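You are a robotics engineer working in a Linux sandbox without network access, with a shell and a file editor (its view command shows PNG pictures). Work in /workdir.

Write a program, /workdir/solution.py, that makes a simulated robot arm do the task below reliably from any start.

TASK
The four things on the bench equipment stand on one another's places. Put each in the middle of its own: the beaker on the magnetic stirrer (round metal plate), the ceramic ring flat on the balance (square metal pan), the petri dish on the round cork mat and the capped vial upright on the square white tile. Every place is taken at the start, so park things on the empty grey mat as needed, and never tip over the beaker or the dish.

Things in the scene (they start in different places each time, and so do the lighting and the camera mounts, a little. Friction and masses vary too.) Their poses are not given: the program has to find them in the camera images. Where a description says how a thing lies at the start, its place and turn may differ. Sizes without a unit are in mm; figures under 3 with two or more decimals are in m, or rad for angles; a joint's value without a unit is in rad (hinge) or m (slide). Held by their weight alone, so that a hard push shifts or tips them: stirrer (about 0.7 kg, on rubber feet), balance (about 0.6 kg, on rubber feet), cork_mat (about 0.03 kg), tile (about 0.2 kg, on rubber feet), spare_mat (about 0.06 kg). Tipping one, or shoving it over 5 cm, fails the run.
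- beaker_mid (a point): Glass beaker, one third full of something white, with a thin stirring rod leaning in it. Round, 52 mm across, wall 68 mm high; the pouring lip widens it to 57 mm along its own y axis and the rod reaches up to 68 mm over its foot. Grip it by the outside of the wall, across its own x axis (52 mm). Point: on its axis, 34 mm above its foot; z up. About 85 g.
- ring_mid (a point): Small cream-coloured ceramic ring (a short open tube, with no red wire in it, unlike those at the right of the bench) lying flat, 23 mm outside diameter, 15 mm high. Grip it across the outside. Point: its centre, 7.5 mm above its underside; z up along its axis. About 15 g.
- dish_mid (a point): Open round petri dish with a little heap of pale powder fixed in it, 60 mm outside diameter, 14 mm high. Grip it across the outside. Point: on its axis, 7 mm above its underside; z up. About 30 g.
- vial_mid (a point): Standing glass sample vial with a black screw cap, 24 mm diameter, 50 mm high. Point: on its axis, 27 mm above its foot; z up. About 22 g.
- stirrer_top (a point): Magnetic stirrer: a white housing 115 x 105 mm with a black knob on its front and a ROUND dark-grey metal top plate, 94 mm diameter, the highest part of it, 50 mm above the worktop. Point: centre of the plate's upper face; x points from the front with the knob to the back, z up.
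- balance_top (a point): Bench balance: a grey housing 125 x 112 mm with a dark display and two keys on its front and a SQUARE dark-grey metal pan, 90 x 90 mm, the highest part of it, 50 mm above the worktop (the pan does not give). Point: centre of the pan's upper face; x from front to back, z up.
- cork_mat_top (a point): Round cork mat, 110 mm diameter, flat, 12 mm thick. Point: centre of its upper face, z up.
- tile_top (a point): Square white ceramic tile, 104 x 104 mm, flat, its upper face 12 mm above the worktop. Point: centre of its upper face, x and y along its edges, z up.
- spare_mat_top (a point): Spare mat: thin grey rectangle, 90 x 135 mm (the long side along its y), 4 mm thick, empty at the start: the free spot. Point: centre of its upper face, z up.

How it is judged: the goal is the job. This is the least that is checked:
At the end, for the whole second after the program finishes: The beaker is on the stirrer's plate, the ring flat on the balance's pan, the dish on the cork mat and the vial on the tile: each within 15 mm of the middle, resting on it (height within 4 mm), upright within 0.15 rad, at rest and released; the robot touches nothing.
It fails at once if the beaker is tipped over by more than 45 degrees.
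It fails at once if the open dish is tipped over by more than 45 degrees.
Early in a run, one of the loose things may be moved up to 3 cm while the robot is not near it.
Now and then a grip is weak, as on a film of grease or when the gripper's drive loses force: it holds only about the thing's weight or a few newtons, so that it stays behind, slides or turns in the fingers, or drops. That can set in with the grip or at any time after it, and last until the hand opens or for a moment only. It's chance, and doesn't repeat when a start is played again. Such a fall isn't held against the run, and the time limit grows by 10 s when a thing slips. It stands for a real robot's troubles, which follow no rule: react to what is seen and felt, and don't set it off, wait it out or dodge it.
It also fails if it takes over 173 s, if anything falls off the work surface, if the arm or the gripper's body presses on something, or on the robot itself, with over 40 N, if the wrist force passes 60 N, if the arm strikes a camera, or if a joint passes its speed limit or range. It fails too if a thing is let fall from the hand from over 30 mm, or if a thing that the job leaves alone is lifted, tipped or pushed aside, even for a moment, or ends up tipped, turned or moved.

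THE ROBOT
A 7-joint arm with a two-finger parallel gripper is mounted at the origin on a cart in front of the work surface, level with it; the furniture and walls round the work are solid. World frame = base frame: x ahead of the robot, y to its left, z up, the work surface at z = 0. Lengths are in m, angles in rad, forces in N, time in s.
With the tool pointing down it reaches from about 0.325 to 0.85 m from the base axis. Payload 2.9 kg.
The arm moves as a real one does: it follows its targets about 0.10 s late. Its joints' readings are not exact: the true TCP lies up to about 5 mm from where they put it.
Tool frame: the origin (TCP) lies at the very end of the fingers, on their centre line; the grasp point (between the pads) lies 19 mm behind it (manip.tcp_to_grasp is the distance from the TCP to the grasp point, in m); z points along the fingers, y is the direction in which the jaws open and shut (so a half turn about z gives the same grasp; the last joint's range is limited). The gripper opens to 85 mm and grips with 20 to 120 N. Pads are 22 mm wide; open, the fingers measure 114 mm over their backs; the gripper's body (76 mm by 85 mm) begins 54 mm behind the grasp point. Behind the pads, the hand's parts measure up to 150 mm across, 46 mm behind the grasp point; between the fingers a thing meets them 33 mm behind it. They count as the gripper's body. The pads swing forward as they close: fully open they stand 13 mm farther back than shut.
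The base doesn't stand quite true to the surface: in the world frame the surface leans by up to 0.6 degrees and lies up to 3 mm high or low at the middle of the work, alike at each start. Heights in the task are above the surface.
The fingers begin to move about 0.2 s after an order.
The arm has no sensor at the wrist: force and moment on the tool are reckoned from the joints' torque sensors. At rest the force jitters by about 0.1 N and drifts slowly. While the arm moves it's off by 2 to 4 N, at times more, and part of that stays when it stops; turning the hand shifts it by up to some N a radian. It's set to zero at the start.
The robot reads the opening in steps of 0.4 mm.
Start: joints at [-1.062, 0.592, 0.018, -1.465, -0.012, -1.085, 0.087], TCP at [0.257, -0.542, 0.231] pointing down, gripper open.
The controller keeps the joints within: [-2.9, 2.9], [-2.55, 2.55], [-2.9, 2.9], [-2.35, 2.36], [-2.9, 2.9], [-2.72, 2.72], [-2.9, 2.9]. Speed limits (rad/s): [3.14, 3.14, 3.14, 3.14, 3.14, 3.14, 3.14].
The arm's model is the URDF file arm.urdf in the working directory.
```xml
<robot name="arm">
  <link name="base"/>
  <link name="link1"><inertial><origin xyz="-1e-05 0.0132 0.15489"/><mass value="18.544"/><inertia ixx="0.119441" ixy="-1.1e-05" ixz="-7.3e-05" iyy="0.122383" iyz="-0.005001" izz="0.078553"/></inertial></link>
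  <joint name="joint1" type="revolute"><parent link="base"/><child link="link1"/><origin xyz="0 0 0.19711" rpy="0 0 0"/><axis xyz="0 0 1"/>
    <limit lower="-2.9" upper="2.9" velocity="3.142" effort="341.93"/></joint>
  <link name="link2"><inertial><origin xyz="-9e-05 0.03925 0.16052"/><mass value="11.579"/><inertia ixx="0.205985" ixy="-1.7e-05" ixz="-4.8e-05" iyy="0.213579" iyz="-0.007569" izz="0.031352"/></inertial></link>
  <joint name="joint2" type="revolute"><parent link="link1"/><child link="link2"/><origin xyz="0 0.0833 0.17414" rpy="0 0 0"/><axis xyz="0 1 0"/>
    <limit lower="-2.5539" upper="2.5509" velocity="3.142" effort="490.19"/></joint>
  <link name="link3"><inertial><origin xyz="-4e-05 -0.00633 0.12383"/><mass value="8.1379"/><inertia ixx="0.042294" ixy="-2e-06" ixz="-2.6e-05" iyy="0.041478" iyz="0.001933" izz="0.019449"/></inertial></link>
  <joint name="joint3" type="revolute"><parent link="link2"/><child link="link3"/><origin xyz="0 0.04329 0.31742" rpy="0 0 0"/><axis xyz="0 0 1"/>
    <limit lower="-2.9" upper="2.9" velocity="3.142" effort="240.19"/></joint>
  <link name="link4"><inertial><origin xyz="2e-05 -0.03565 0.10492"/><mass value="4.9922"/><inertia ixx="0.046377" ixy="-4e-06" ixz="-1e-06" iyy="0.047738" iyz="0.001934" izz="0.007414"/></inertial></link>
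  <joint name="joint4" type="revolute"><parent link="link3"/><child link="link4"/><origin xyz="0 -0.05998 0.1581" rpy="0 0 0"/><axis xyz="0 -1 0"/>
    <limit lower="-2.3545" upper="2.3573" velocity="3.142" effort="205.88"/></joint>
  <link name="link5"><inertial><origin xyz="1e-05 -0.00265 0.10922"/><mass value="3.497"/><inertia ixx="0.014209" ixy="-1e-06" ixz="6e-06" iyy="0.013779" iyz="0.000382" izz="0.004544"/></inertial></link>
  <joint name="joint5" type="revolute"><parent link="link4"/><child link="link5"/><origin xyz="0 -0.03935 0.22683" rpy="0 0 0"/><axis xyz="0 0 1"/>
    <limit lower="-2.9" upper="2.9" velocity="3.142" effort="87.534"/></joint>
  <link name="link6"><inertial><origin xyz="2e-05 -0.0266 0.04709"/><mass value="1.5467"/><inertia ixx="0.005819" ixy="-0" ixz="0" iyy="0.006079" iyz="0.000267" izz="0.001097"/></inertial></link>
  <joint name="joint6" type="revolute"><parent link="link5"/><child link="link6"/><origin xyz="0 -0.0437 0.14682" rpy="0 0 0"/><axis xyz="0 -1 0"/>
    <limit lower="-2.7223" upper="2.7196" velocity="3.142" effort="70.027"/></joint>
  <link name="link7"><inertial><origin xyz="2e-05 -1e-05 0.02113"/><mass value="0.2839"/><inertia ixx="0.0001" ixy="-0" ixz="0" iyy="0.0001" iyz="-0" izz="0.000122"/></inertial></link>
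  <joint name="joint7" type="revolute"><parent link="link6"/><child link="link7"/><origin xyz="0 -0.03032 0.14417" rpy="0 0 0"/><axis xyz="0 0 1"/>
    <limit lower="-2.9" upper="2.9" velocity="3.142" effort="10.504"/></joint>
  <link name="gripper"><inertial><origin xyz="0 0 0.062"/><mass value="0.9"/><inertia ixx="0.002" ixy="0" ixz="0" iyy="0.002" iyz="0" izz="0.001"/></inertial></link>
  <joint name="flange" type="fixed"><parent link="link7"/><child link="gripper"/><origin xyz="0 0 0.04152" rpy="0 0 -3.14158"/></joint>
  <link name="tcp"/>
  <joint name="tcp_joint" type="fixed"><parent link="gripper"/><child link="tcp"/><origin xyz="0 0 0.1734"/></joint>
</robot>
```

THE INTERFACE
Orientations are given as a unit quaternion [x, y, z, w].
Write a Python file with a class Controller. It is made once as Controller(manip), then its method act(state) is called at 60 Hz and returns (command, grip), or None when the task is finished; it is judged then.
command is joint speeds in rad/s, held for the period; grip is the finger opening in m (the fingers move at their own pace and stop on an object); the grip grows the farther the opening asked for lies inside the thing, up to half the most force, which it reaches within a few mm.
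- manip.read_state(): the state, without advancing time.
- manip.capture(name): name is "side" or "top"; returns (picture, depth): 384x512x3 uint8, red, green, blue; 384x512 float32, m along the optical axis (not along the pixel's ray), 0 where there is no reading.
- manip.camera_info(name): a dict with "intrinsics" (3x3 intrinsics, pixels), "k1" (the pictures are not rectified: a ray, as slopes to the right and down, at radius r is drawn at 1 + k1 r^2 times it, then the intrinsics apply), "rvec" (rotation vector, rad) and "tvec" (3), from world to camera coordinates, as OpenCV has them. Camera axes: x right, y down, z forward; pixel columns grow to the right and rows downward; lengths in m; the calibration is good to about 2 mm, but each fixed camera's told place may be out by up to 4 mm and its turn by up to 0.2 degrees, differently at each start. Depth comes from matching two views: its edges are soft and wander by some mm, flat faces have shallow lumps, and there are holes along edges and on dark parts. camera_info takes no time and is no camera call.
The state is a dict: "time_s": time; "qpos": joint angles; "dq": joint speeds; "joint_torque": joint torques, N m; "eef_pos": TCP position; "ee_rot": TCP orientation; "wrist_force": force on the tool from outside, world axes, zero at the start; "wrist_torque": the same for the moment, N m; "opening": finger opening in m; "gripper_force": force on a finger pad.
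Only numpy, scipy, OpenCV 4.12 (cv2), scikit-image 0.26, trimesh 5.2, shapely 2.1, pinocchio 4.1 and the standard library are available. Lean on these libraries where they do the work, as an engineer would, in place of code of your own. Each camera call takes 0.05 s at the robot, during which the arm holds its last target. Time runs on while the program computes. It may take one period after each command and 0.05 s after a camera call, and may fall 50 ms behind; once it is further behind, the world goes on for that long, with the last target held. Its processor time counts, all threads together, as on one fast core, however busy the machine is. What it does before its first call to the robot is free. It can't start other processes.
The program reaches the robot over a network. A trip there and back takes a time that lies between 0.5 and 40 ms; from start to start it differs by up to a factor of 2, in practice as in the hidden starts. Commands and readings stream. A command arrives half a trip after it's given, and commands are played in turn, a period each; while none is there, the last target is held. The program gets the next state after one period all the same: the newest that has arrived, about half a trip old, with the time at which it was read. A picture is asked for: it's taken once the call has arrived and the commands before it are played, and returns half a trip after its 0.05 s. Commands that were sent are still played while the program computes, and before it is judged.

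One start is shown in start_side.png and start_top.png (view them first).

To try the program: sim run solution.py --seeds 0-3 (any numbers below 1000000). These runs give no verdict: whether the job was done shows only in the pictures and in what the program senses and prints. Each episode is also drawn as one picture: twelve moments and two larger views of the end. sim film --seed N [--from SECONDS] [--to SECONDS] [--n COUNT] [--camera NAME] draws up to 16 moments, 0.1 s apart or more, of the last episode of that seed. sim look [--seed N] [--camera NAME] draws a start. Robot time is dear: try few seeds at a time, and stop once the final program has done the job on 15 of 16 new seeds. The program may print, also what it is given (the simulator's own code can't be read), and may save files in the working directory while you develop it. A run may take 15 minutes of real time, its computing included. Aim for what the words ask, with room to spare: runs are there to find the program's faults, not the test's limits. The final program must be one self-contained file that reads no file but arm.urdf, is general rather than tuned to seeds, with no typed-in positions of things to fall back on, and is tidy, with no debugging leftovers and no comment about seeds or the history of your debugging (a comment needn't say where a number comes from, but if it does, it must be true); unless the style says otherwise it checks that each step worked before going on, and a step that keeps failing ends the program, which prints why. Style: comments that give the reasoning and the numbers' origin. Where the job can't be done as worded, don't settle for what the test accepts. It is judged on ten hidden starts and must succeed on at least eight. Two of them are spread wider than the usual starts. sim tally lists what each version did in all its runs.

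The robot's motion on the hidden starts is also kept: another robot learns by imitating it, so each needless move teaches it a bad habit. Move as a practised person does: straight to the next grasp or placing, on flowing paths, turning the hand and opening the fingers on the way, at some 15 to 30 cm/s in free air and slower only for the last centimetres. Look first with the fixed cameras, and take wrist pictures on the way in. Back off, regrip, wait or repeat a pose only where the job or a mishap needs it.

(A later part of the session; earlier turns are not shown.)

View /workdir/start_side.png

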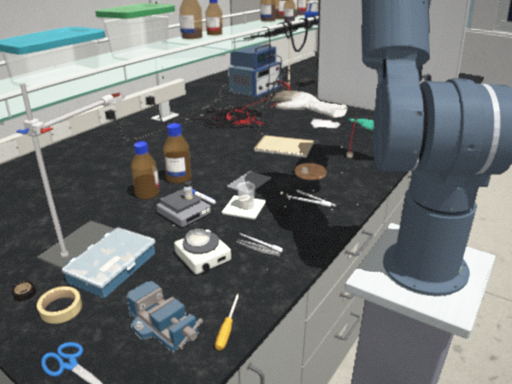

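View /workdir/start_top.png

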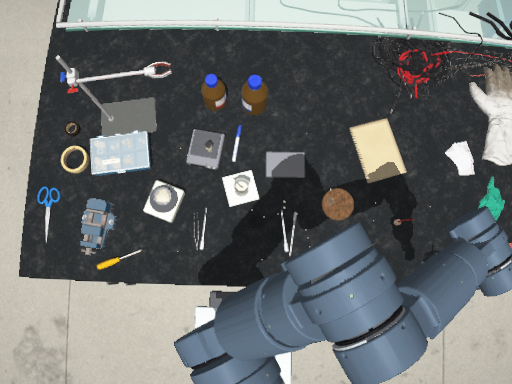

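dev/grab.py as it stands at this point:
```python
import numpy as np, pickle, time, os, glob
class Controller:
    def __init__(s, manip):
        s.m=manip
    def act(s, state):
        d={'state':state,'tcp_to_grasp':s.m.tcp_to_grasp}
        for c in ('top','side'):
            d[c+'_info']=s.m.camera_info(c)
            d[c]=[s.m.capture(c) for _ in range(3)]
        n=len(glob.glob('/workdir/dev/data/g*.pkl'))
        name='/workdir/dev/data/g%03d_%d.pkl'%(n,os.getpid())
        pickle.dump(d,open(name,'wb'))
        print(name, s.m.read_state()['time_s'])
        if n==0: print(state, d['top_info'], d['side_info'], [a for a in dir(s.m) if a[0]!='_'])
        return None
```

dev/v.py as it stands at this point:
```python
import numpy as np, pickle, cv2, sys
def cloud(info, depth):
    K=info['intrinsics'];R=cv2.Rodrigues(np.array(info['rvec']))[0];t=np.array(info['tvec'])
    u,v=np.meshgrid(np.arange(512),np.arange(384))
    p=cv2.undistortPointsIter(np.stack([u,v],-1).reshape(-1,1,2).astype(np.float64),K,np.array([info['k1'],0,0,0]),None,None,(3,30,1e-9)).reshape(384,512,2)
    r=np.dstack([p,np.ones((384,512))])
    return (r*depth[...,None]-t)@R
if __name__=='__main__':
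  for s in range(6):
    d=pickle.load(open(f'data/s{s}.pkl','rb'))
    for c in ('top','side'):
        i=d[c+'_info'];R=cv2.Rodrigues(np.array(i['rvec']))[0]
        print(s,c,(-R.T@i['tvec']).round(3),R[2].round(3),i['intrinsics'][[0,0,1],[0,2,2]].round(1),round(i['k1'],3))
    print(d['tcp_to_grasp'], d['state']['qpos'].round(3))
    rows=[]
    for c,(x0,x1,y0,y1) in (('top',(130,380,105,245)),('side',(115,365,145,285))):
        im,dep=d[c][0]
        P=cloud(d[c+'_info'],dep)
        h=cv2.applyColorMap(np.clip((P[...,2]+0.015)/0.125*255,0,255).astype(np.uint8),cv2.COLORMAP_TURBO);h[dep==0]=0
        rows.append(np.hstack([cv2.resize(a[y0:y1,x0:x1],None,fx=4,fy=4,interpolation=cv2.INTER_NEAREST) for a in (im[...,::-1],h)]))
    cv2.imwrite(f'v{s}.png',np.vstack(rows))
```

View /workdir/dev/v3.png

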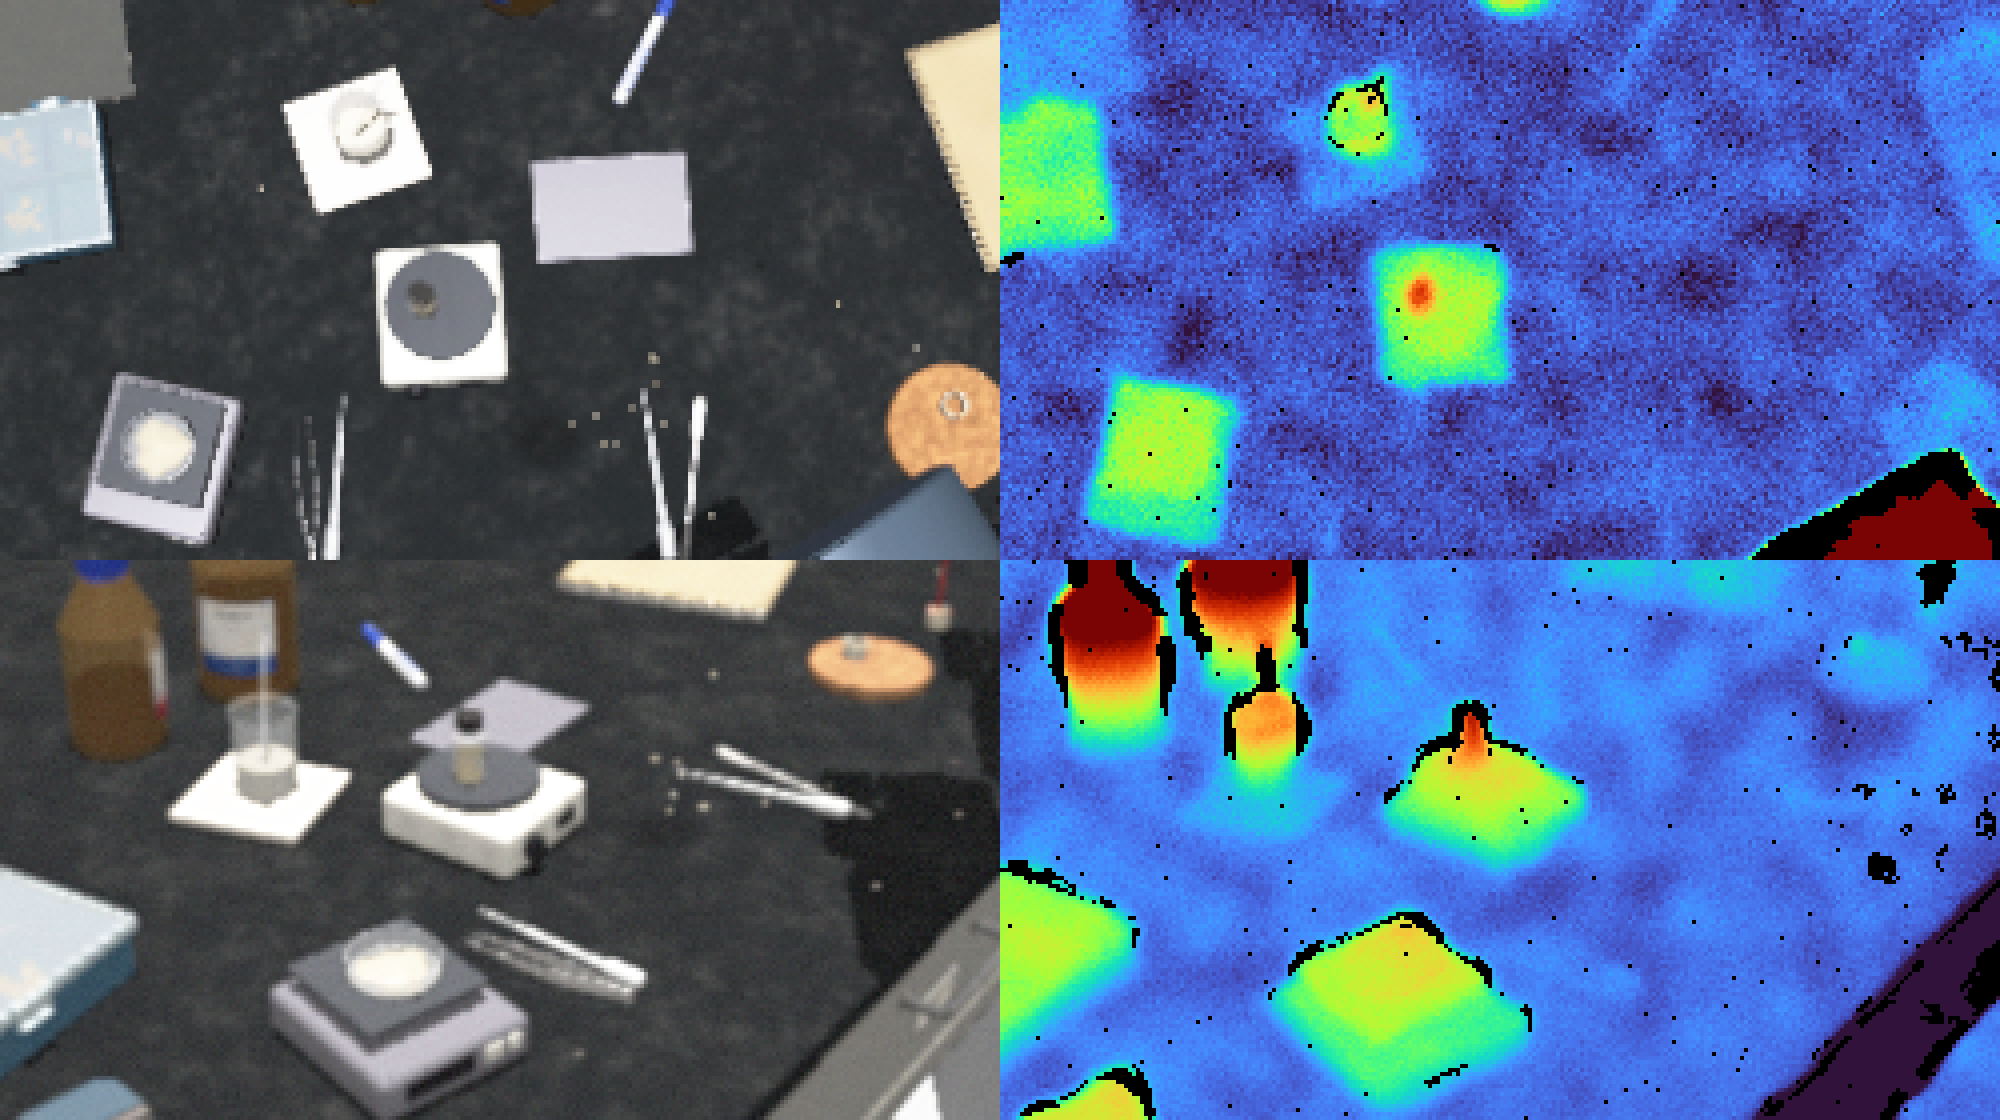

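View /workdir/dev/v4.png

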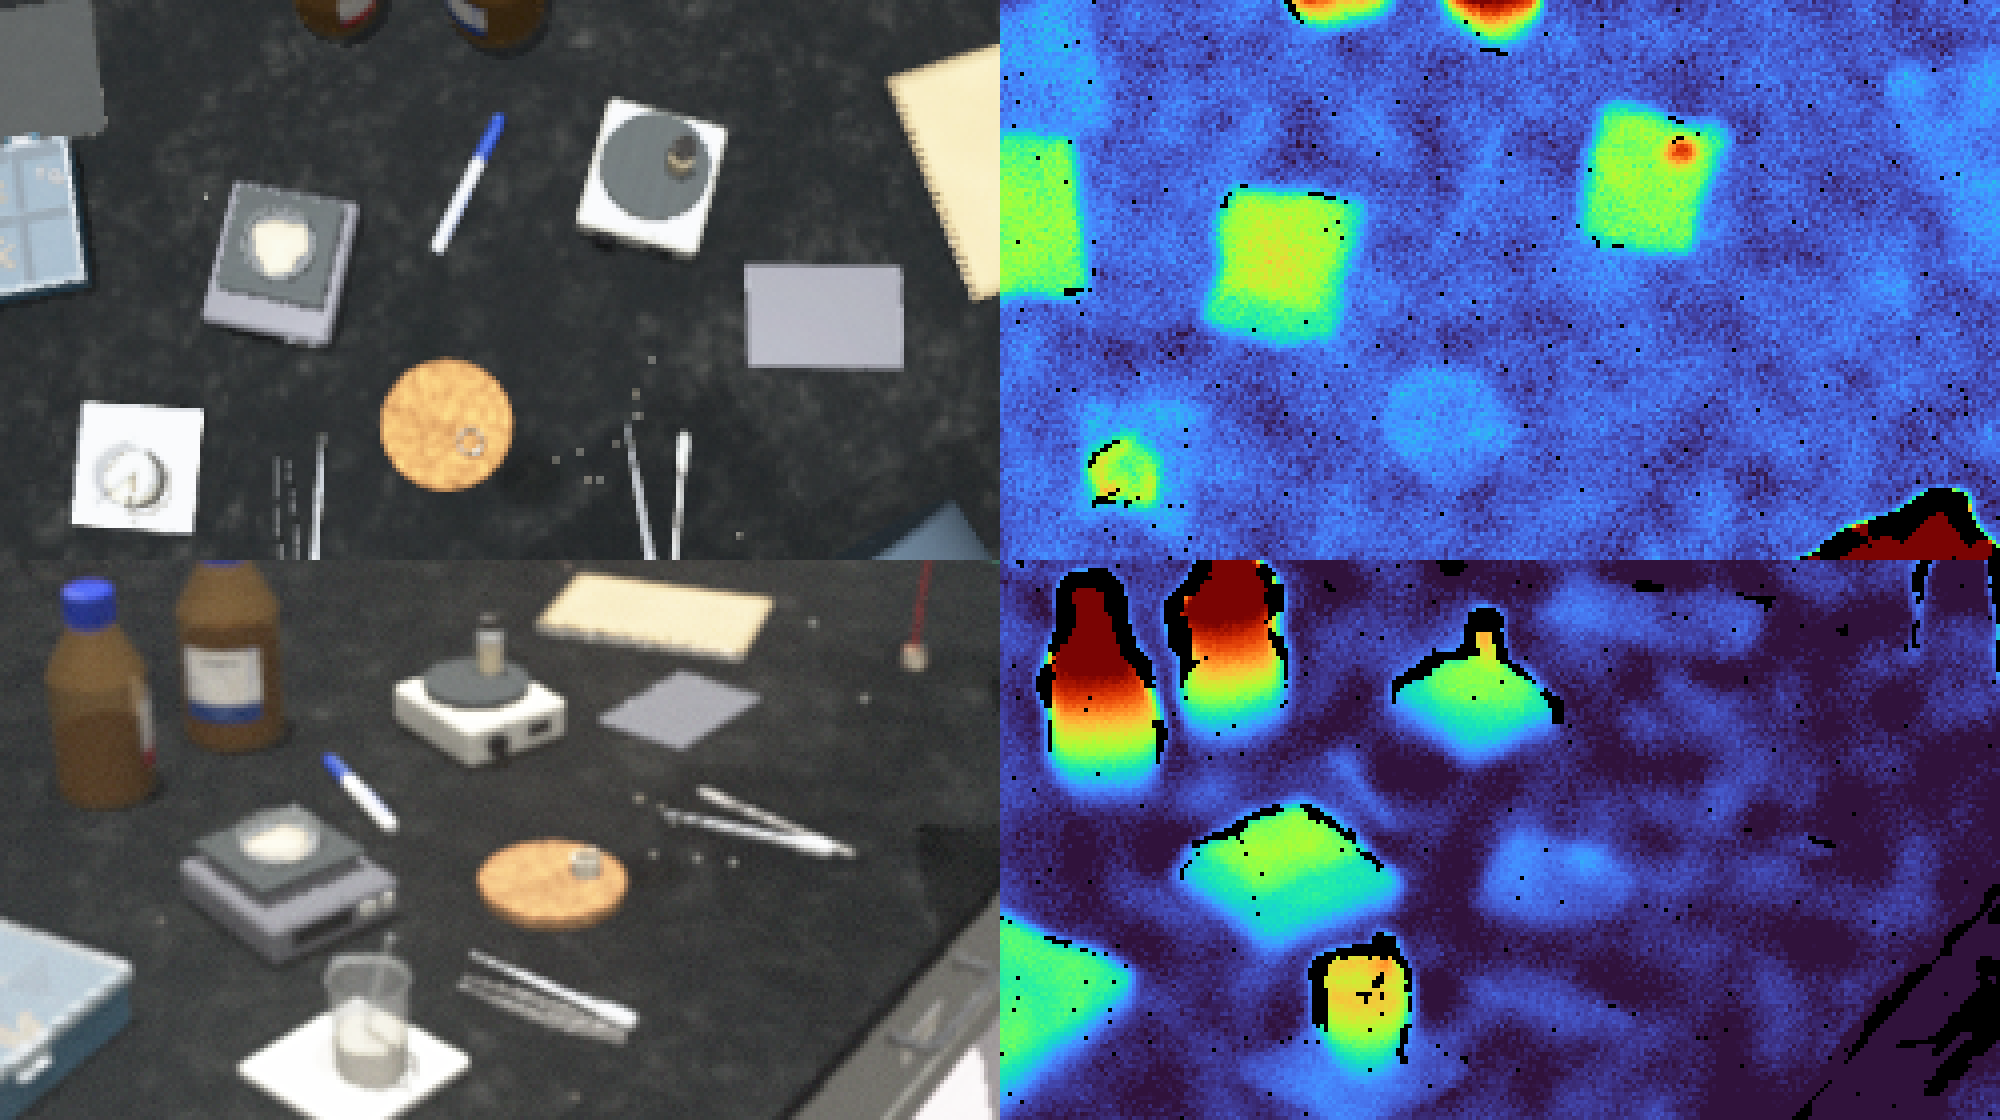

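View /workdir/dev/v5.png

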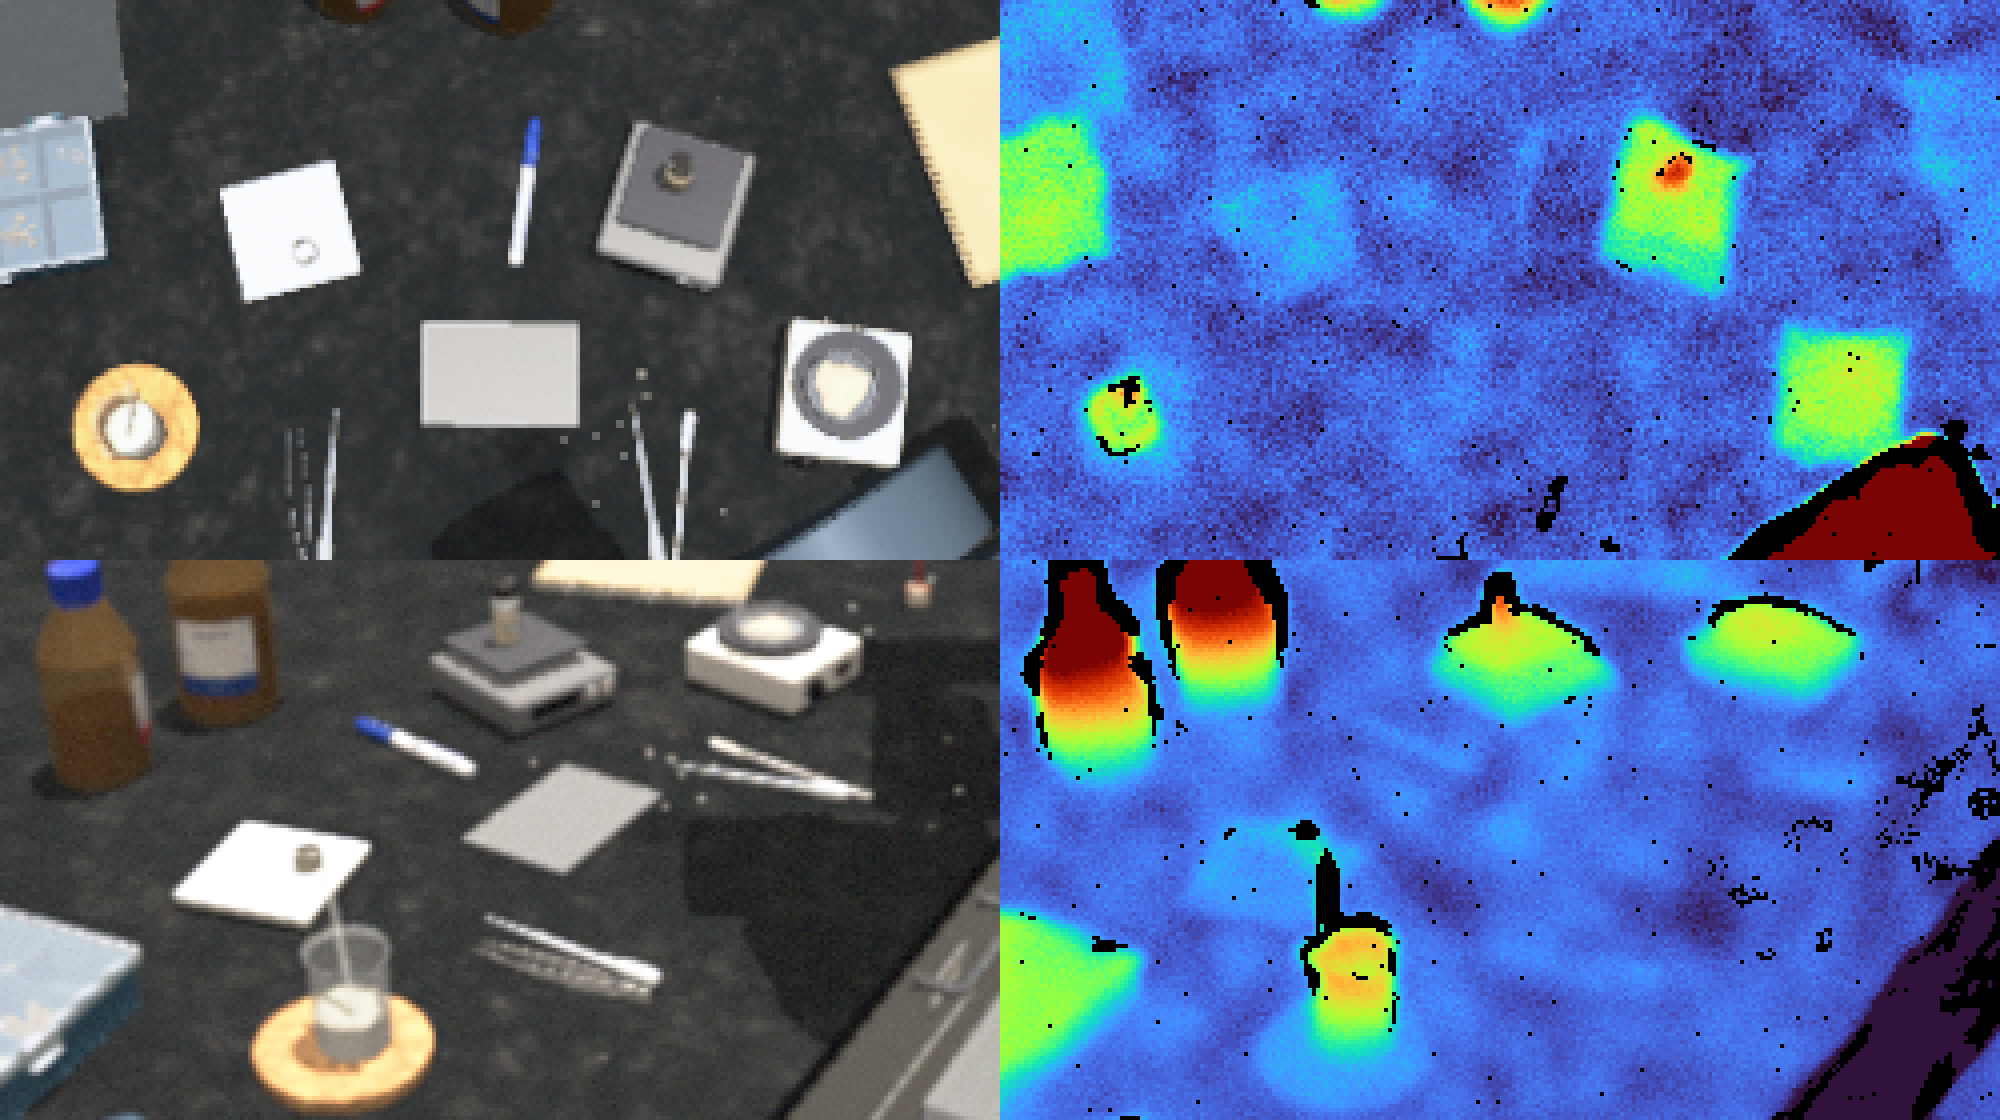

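```bash
cd /workdir; cat > dev/grab.py <<'E'
import numpy as np, pickle, os
class Controller:
    def __init__(s, manip):
        s.m=manip
    def act(s, state):
        d={'state':state}
        for c in ('top','side'):
            d[c+'_info']=s.m.camera_info(c)
            d[c]=[s.m.capture(c) for _ in range(2)]
        name='/workdir/dev/data/g%d.pkl'%os.getpid()
        pickle.dump(d,open(name,'wb'))
        print(name)
        return None
E
sim run dev/grab.py --seeds 6-23 > dev/grab.log; python3 - <<'E'
import re,os
t=open('/workdir/dev/grab.log').read()
for s,f in re.findall(r'seed (\d+):.*?(/workdir/dev/data/g\d+.pkl)',t,re.S): os.rename(f,f'/workdir/dev/data/s{s}.pkl')
E
cd dev; cat > n.py <<'E'
from v import *
for s in range(24):
    d=pickle.load(open(f'data/s{s}.pkl','rb'))
    o=f'{s:2d} '
    for c in ('top','side'):
        (i0,d0),(i1,d1)=d[c][:2]
        P=cloud(d[c+'_info'],d0)
        m=(d0>0)&(d1>0)&(P[...,0]>.3)&(P[...,0]<.9)&(abs(P[...,1])<.5)&(abs(P[...,2])<.03)&(i0.max(-1)<80)
        p=P[m];A=np.c_[p[:,0]-.55,p[:,1],np.ones(len(p))];w=np.ones(len(p),bool)
        for k in range(5):
            co=np.linalg.lstsq(A[w],p[w,2],rcond=None)[0];r=p[:,2]-A@co;w=abs(r)<2.5*r[w].std()
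        dd=cv2.GaussianBlur(np.where(m,d0-d1,0),(0,0),3)
        o+=f'{c} tilt {np.degrees(co[:2]).round(2)} z {co[2]*1e3:5.1f} res {r[w].std()*1e3:.1f} dd {(d0-d1)[m].std()*1e3:.1f} {dd[m].std()*1e3:.1f} rgb {(i0.astype(float)-i1)[m].std():.1f} {i0[m].mean():.0f}| '
    print(o)
rows=[]
for s in range(6,24):
    d=pickle.load(open(f'data/s{s}.pkl','rb'))
    rows.append(cv2.resize(d['top'][0][0][95:255,110:410,::-1],None,fx=2,fy=2))
cv2.imwrite('m.png',np.vstack([np.hstack(rows[i:i+3]) for i in range(0,18,3)]))
E
python3 n.py
```

View /workdir/dev/m.png

```text
 0 top tilt [0.24 0.23] z  -0.3 res 3.9 dd 5.1 1.8 rgb 1.6 53| side tilt [-0.05  0.12] z -13.5 res 2.9 dd 6.8 3.8 rgb 3.7 58| 
 1 top tilt [0.24 0.37] z -16.9 res 3.9 dd 5.3 2.0 rgb 1.6 52| side tilt [0.32 0.  ] z  -5.2 res 3.1 dd 6.6 3.8 rgb 3.7 58| 
 2 top tilt [0.26 0.26] z  -3.8 res 4.0 dd 5.4 2.0 rgb 1.6 53| side tilt [0.38 0.33] z -11.0 res 3.0 dd 6.9 3.9 rgb 3.9 52| 
 3 top tilt [ 0.01 -0.04] z  -3.6 res 3.9 dd 5.3 1.9 rgb 1.7 53| side tilt [ 0.29 -0.05] z   3.5 res 3.3 dd 6.3 3.5 rgb 3.7 60| 
 4 top tilt [0.03 0.18] z  -1.8 res 3.9 dd 5.4 1.8 rgb 1.6 52| side tilt [0.11 0.19] z -11.4 res 3.0 dd 6.4 3.4 rgb 3.6 62| 
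 5 top tilt [0.12 0.21] z  -1.6 res 4.0 dd 5.6 2.1 rgb 1.7 51| side tilt [0.21 0.13] z   0.3 res 3.1 dd 6.1 3.3 rgb 3.8 58| 
 6 top tilt [0.26 0.13] z  -4.4 res 4.1 dd 5.3 1.9 rgb 1.6 59| side tilt [0.32 0.14] z   0.9 res 2.8 dd 6.2 3.4 rgb 3.8 57| 
 7 top tilt [0.38 0.22] z  -3.8 res 4.0 dd 5.5 1.9 rgb 1.7 52| side tilt [0.17 0.09] z   0.3 res 2.7 dd 6.0 3.1 rgb 3.7 61| 
 8 top tilt [0.12 0.21] z  -5.3 res 3.9 dd 5.3 1.8 rgb 1.7 51| side tilt [-0.02  0.06] z   2.9 res 2.8 dd 6.6 3.5 rgb 3.6 62| 
 9 top tilt [0.15 0.16] z  -3.2 res 4.1 dd 5.3 2.0 rgb 1.7 51| side tilt [0.03 0.32] z  -8.3 res 3.0 dd 6.3 3.5 rgb 3.5 66| 
10 top tilt [0.11 0.44] z   1.3 res 3.9 dd 5.3 2.0 rgb 1.6 55| side tilt [0.1  0.19] z  -3.7 res 2.9 dd 7.2 4.2 rgb 3.5 66| 
11 top tilt [0.03 0.18] z   0.5 res 3.9 dd 5.2 1.8 rgb 1.7 48| side tilt [0.25 0.11] z  -1.8 res 2.9 dd 6.3 3.5 rgb 3.8 56| 
12 top tilt [0.29 0.23] z  -0.9 res 4.0 dd 5.4 1.9 rgb 1.7 50| side tilt [0.27 0.11] z   0.9 res 3.2 dd 6.5 3.7 rgb 3.7 60| 
13 top tilt [0.28 0.16] z  -9.2 res 4.0 dd 5.3 1.8 rgb 1.5 61| side tilt [0.15 0.14] z  -3.9 res 3.0 dd 6.2 3.4 rgb 3.8 57| 
14 top tilt [0.11 0.1 ] z   7.9 res 3.8 dd 5.0 1.7 rgb 1.7 49| side tilt [0.28 0.21] z  -6.6 res 2.8 dd 6.3 3.3 rgb 3.9 55| 
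15 top tilt [0.06 0.22] z   5.3 res 3.8 dd 5.0 1.7 rgb 1.5 61| side tilt [0.11 0.11] z  -5.5 res 2.8 dd 6.3 3.6 rgb 3.8 57| 
16 top tilt [ 0.31 -0.02] z  -9.6 res 4.0 dd 5.4 2.0 rgb 1.7 51| side tilt [0.42 0.17] z   0.7 res 3.0 dd 6.7 3.7 rgb 3.7 59| 
17 top tilt [0.2  0.21] z  -6.2 res 3.8 dd 5.1 1.8 rgb 1.5 60| side tilt [0.36 0.05] z  -1.3 res 2.8 dd 6.3 3.6 rgb 3.8 56| 
18 top tilt [0.06 0.21] z  -8.7 res 4.2 dd 5.3 1.9 rgb 1.7 52| side tilt [0.15 0.17] z  -6.6 res 3.1 dd 6.8 3.8 rgb 3.8 56| 
19 top tilt [0.21 0.24] z -13.0 res 4.2 dd 5.7 2.1 rgb 1.6 53| side tilt [0.19 0.1 ] z  -3.0 res 3.1 dd 6.4 3.5 rgb 3.8 56| 
20 top tilt [0.08 0.05] z   1.0 res 3.9 dd 5.3 1.8 rgb 1.7 53| side tilt [0.25 0.02] z   0.9 res 2.9 dd 6.3 3.3 rgb 4.1 52| 
21 top tilt [0.4  0.31] z   3.5 res 4.1 dd 5.3 1.9 rgb 1.6 57| side tilt [0.05 0.19] z  -5.0 res 2.9 dd 6.7 3.7 rgb 3.7 62| 
22 top tilt [0.15 0.29] z   5.1 res 3.9 dd 5.2 1.8 rgb 1.7 51| side tilt [0.3  0.36] z  -6.4 res 3.0 dd 6.9 3.8 rgb 3.5 65| 
23 top tilt [0.29 0.28] z   6.0 res 4.0 dd 5.2 1.9 rgb 1.7 48| side tilt [0.14 0.12] z  -3.5 res 3.1 dd 6.4 3.4 rgb 4.4 44|
```

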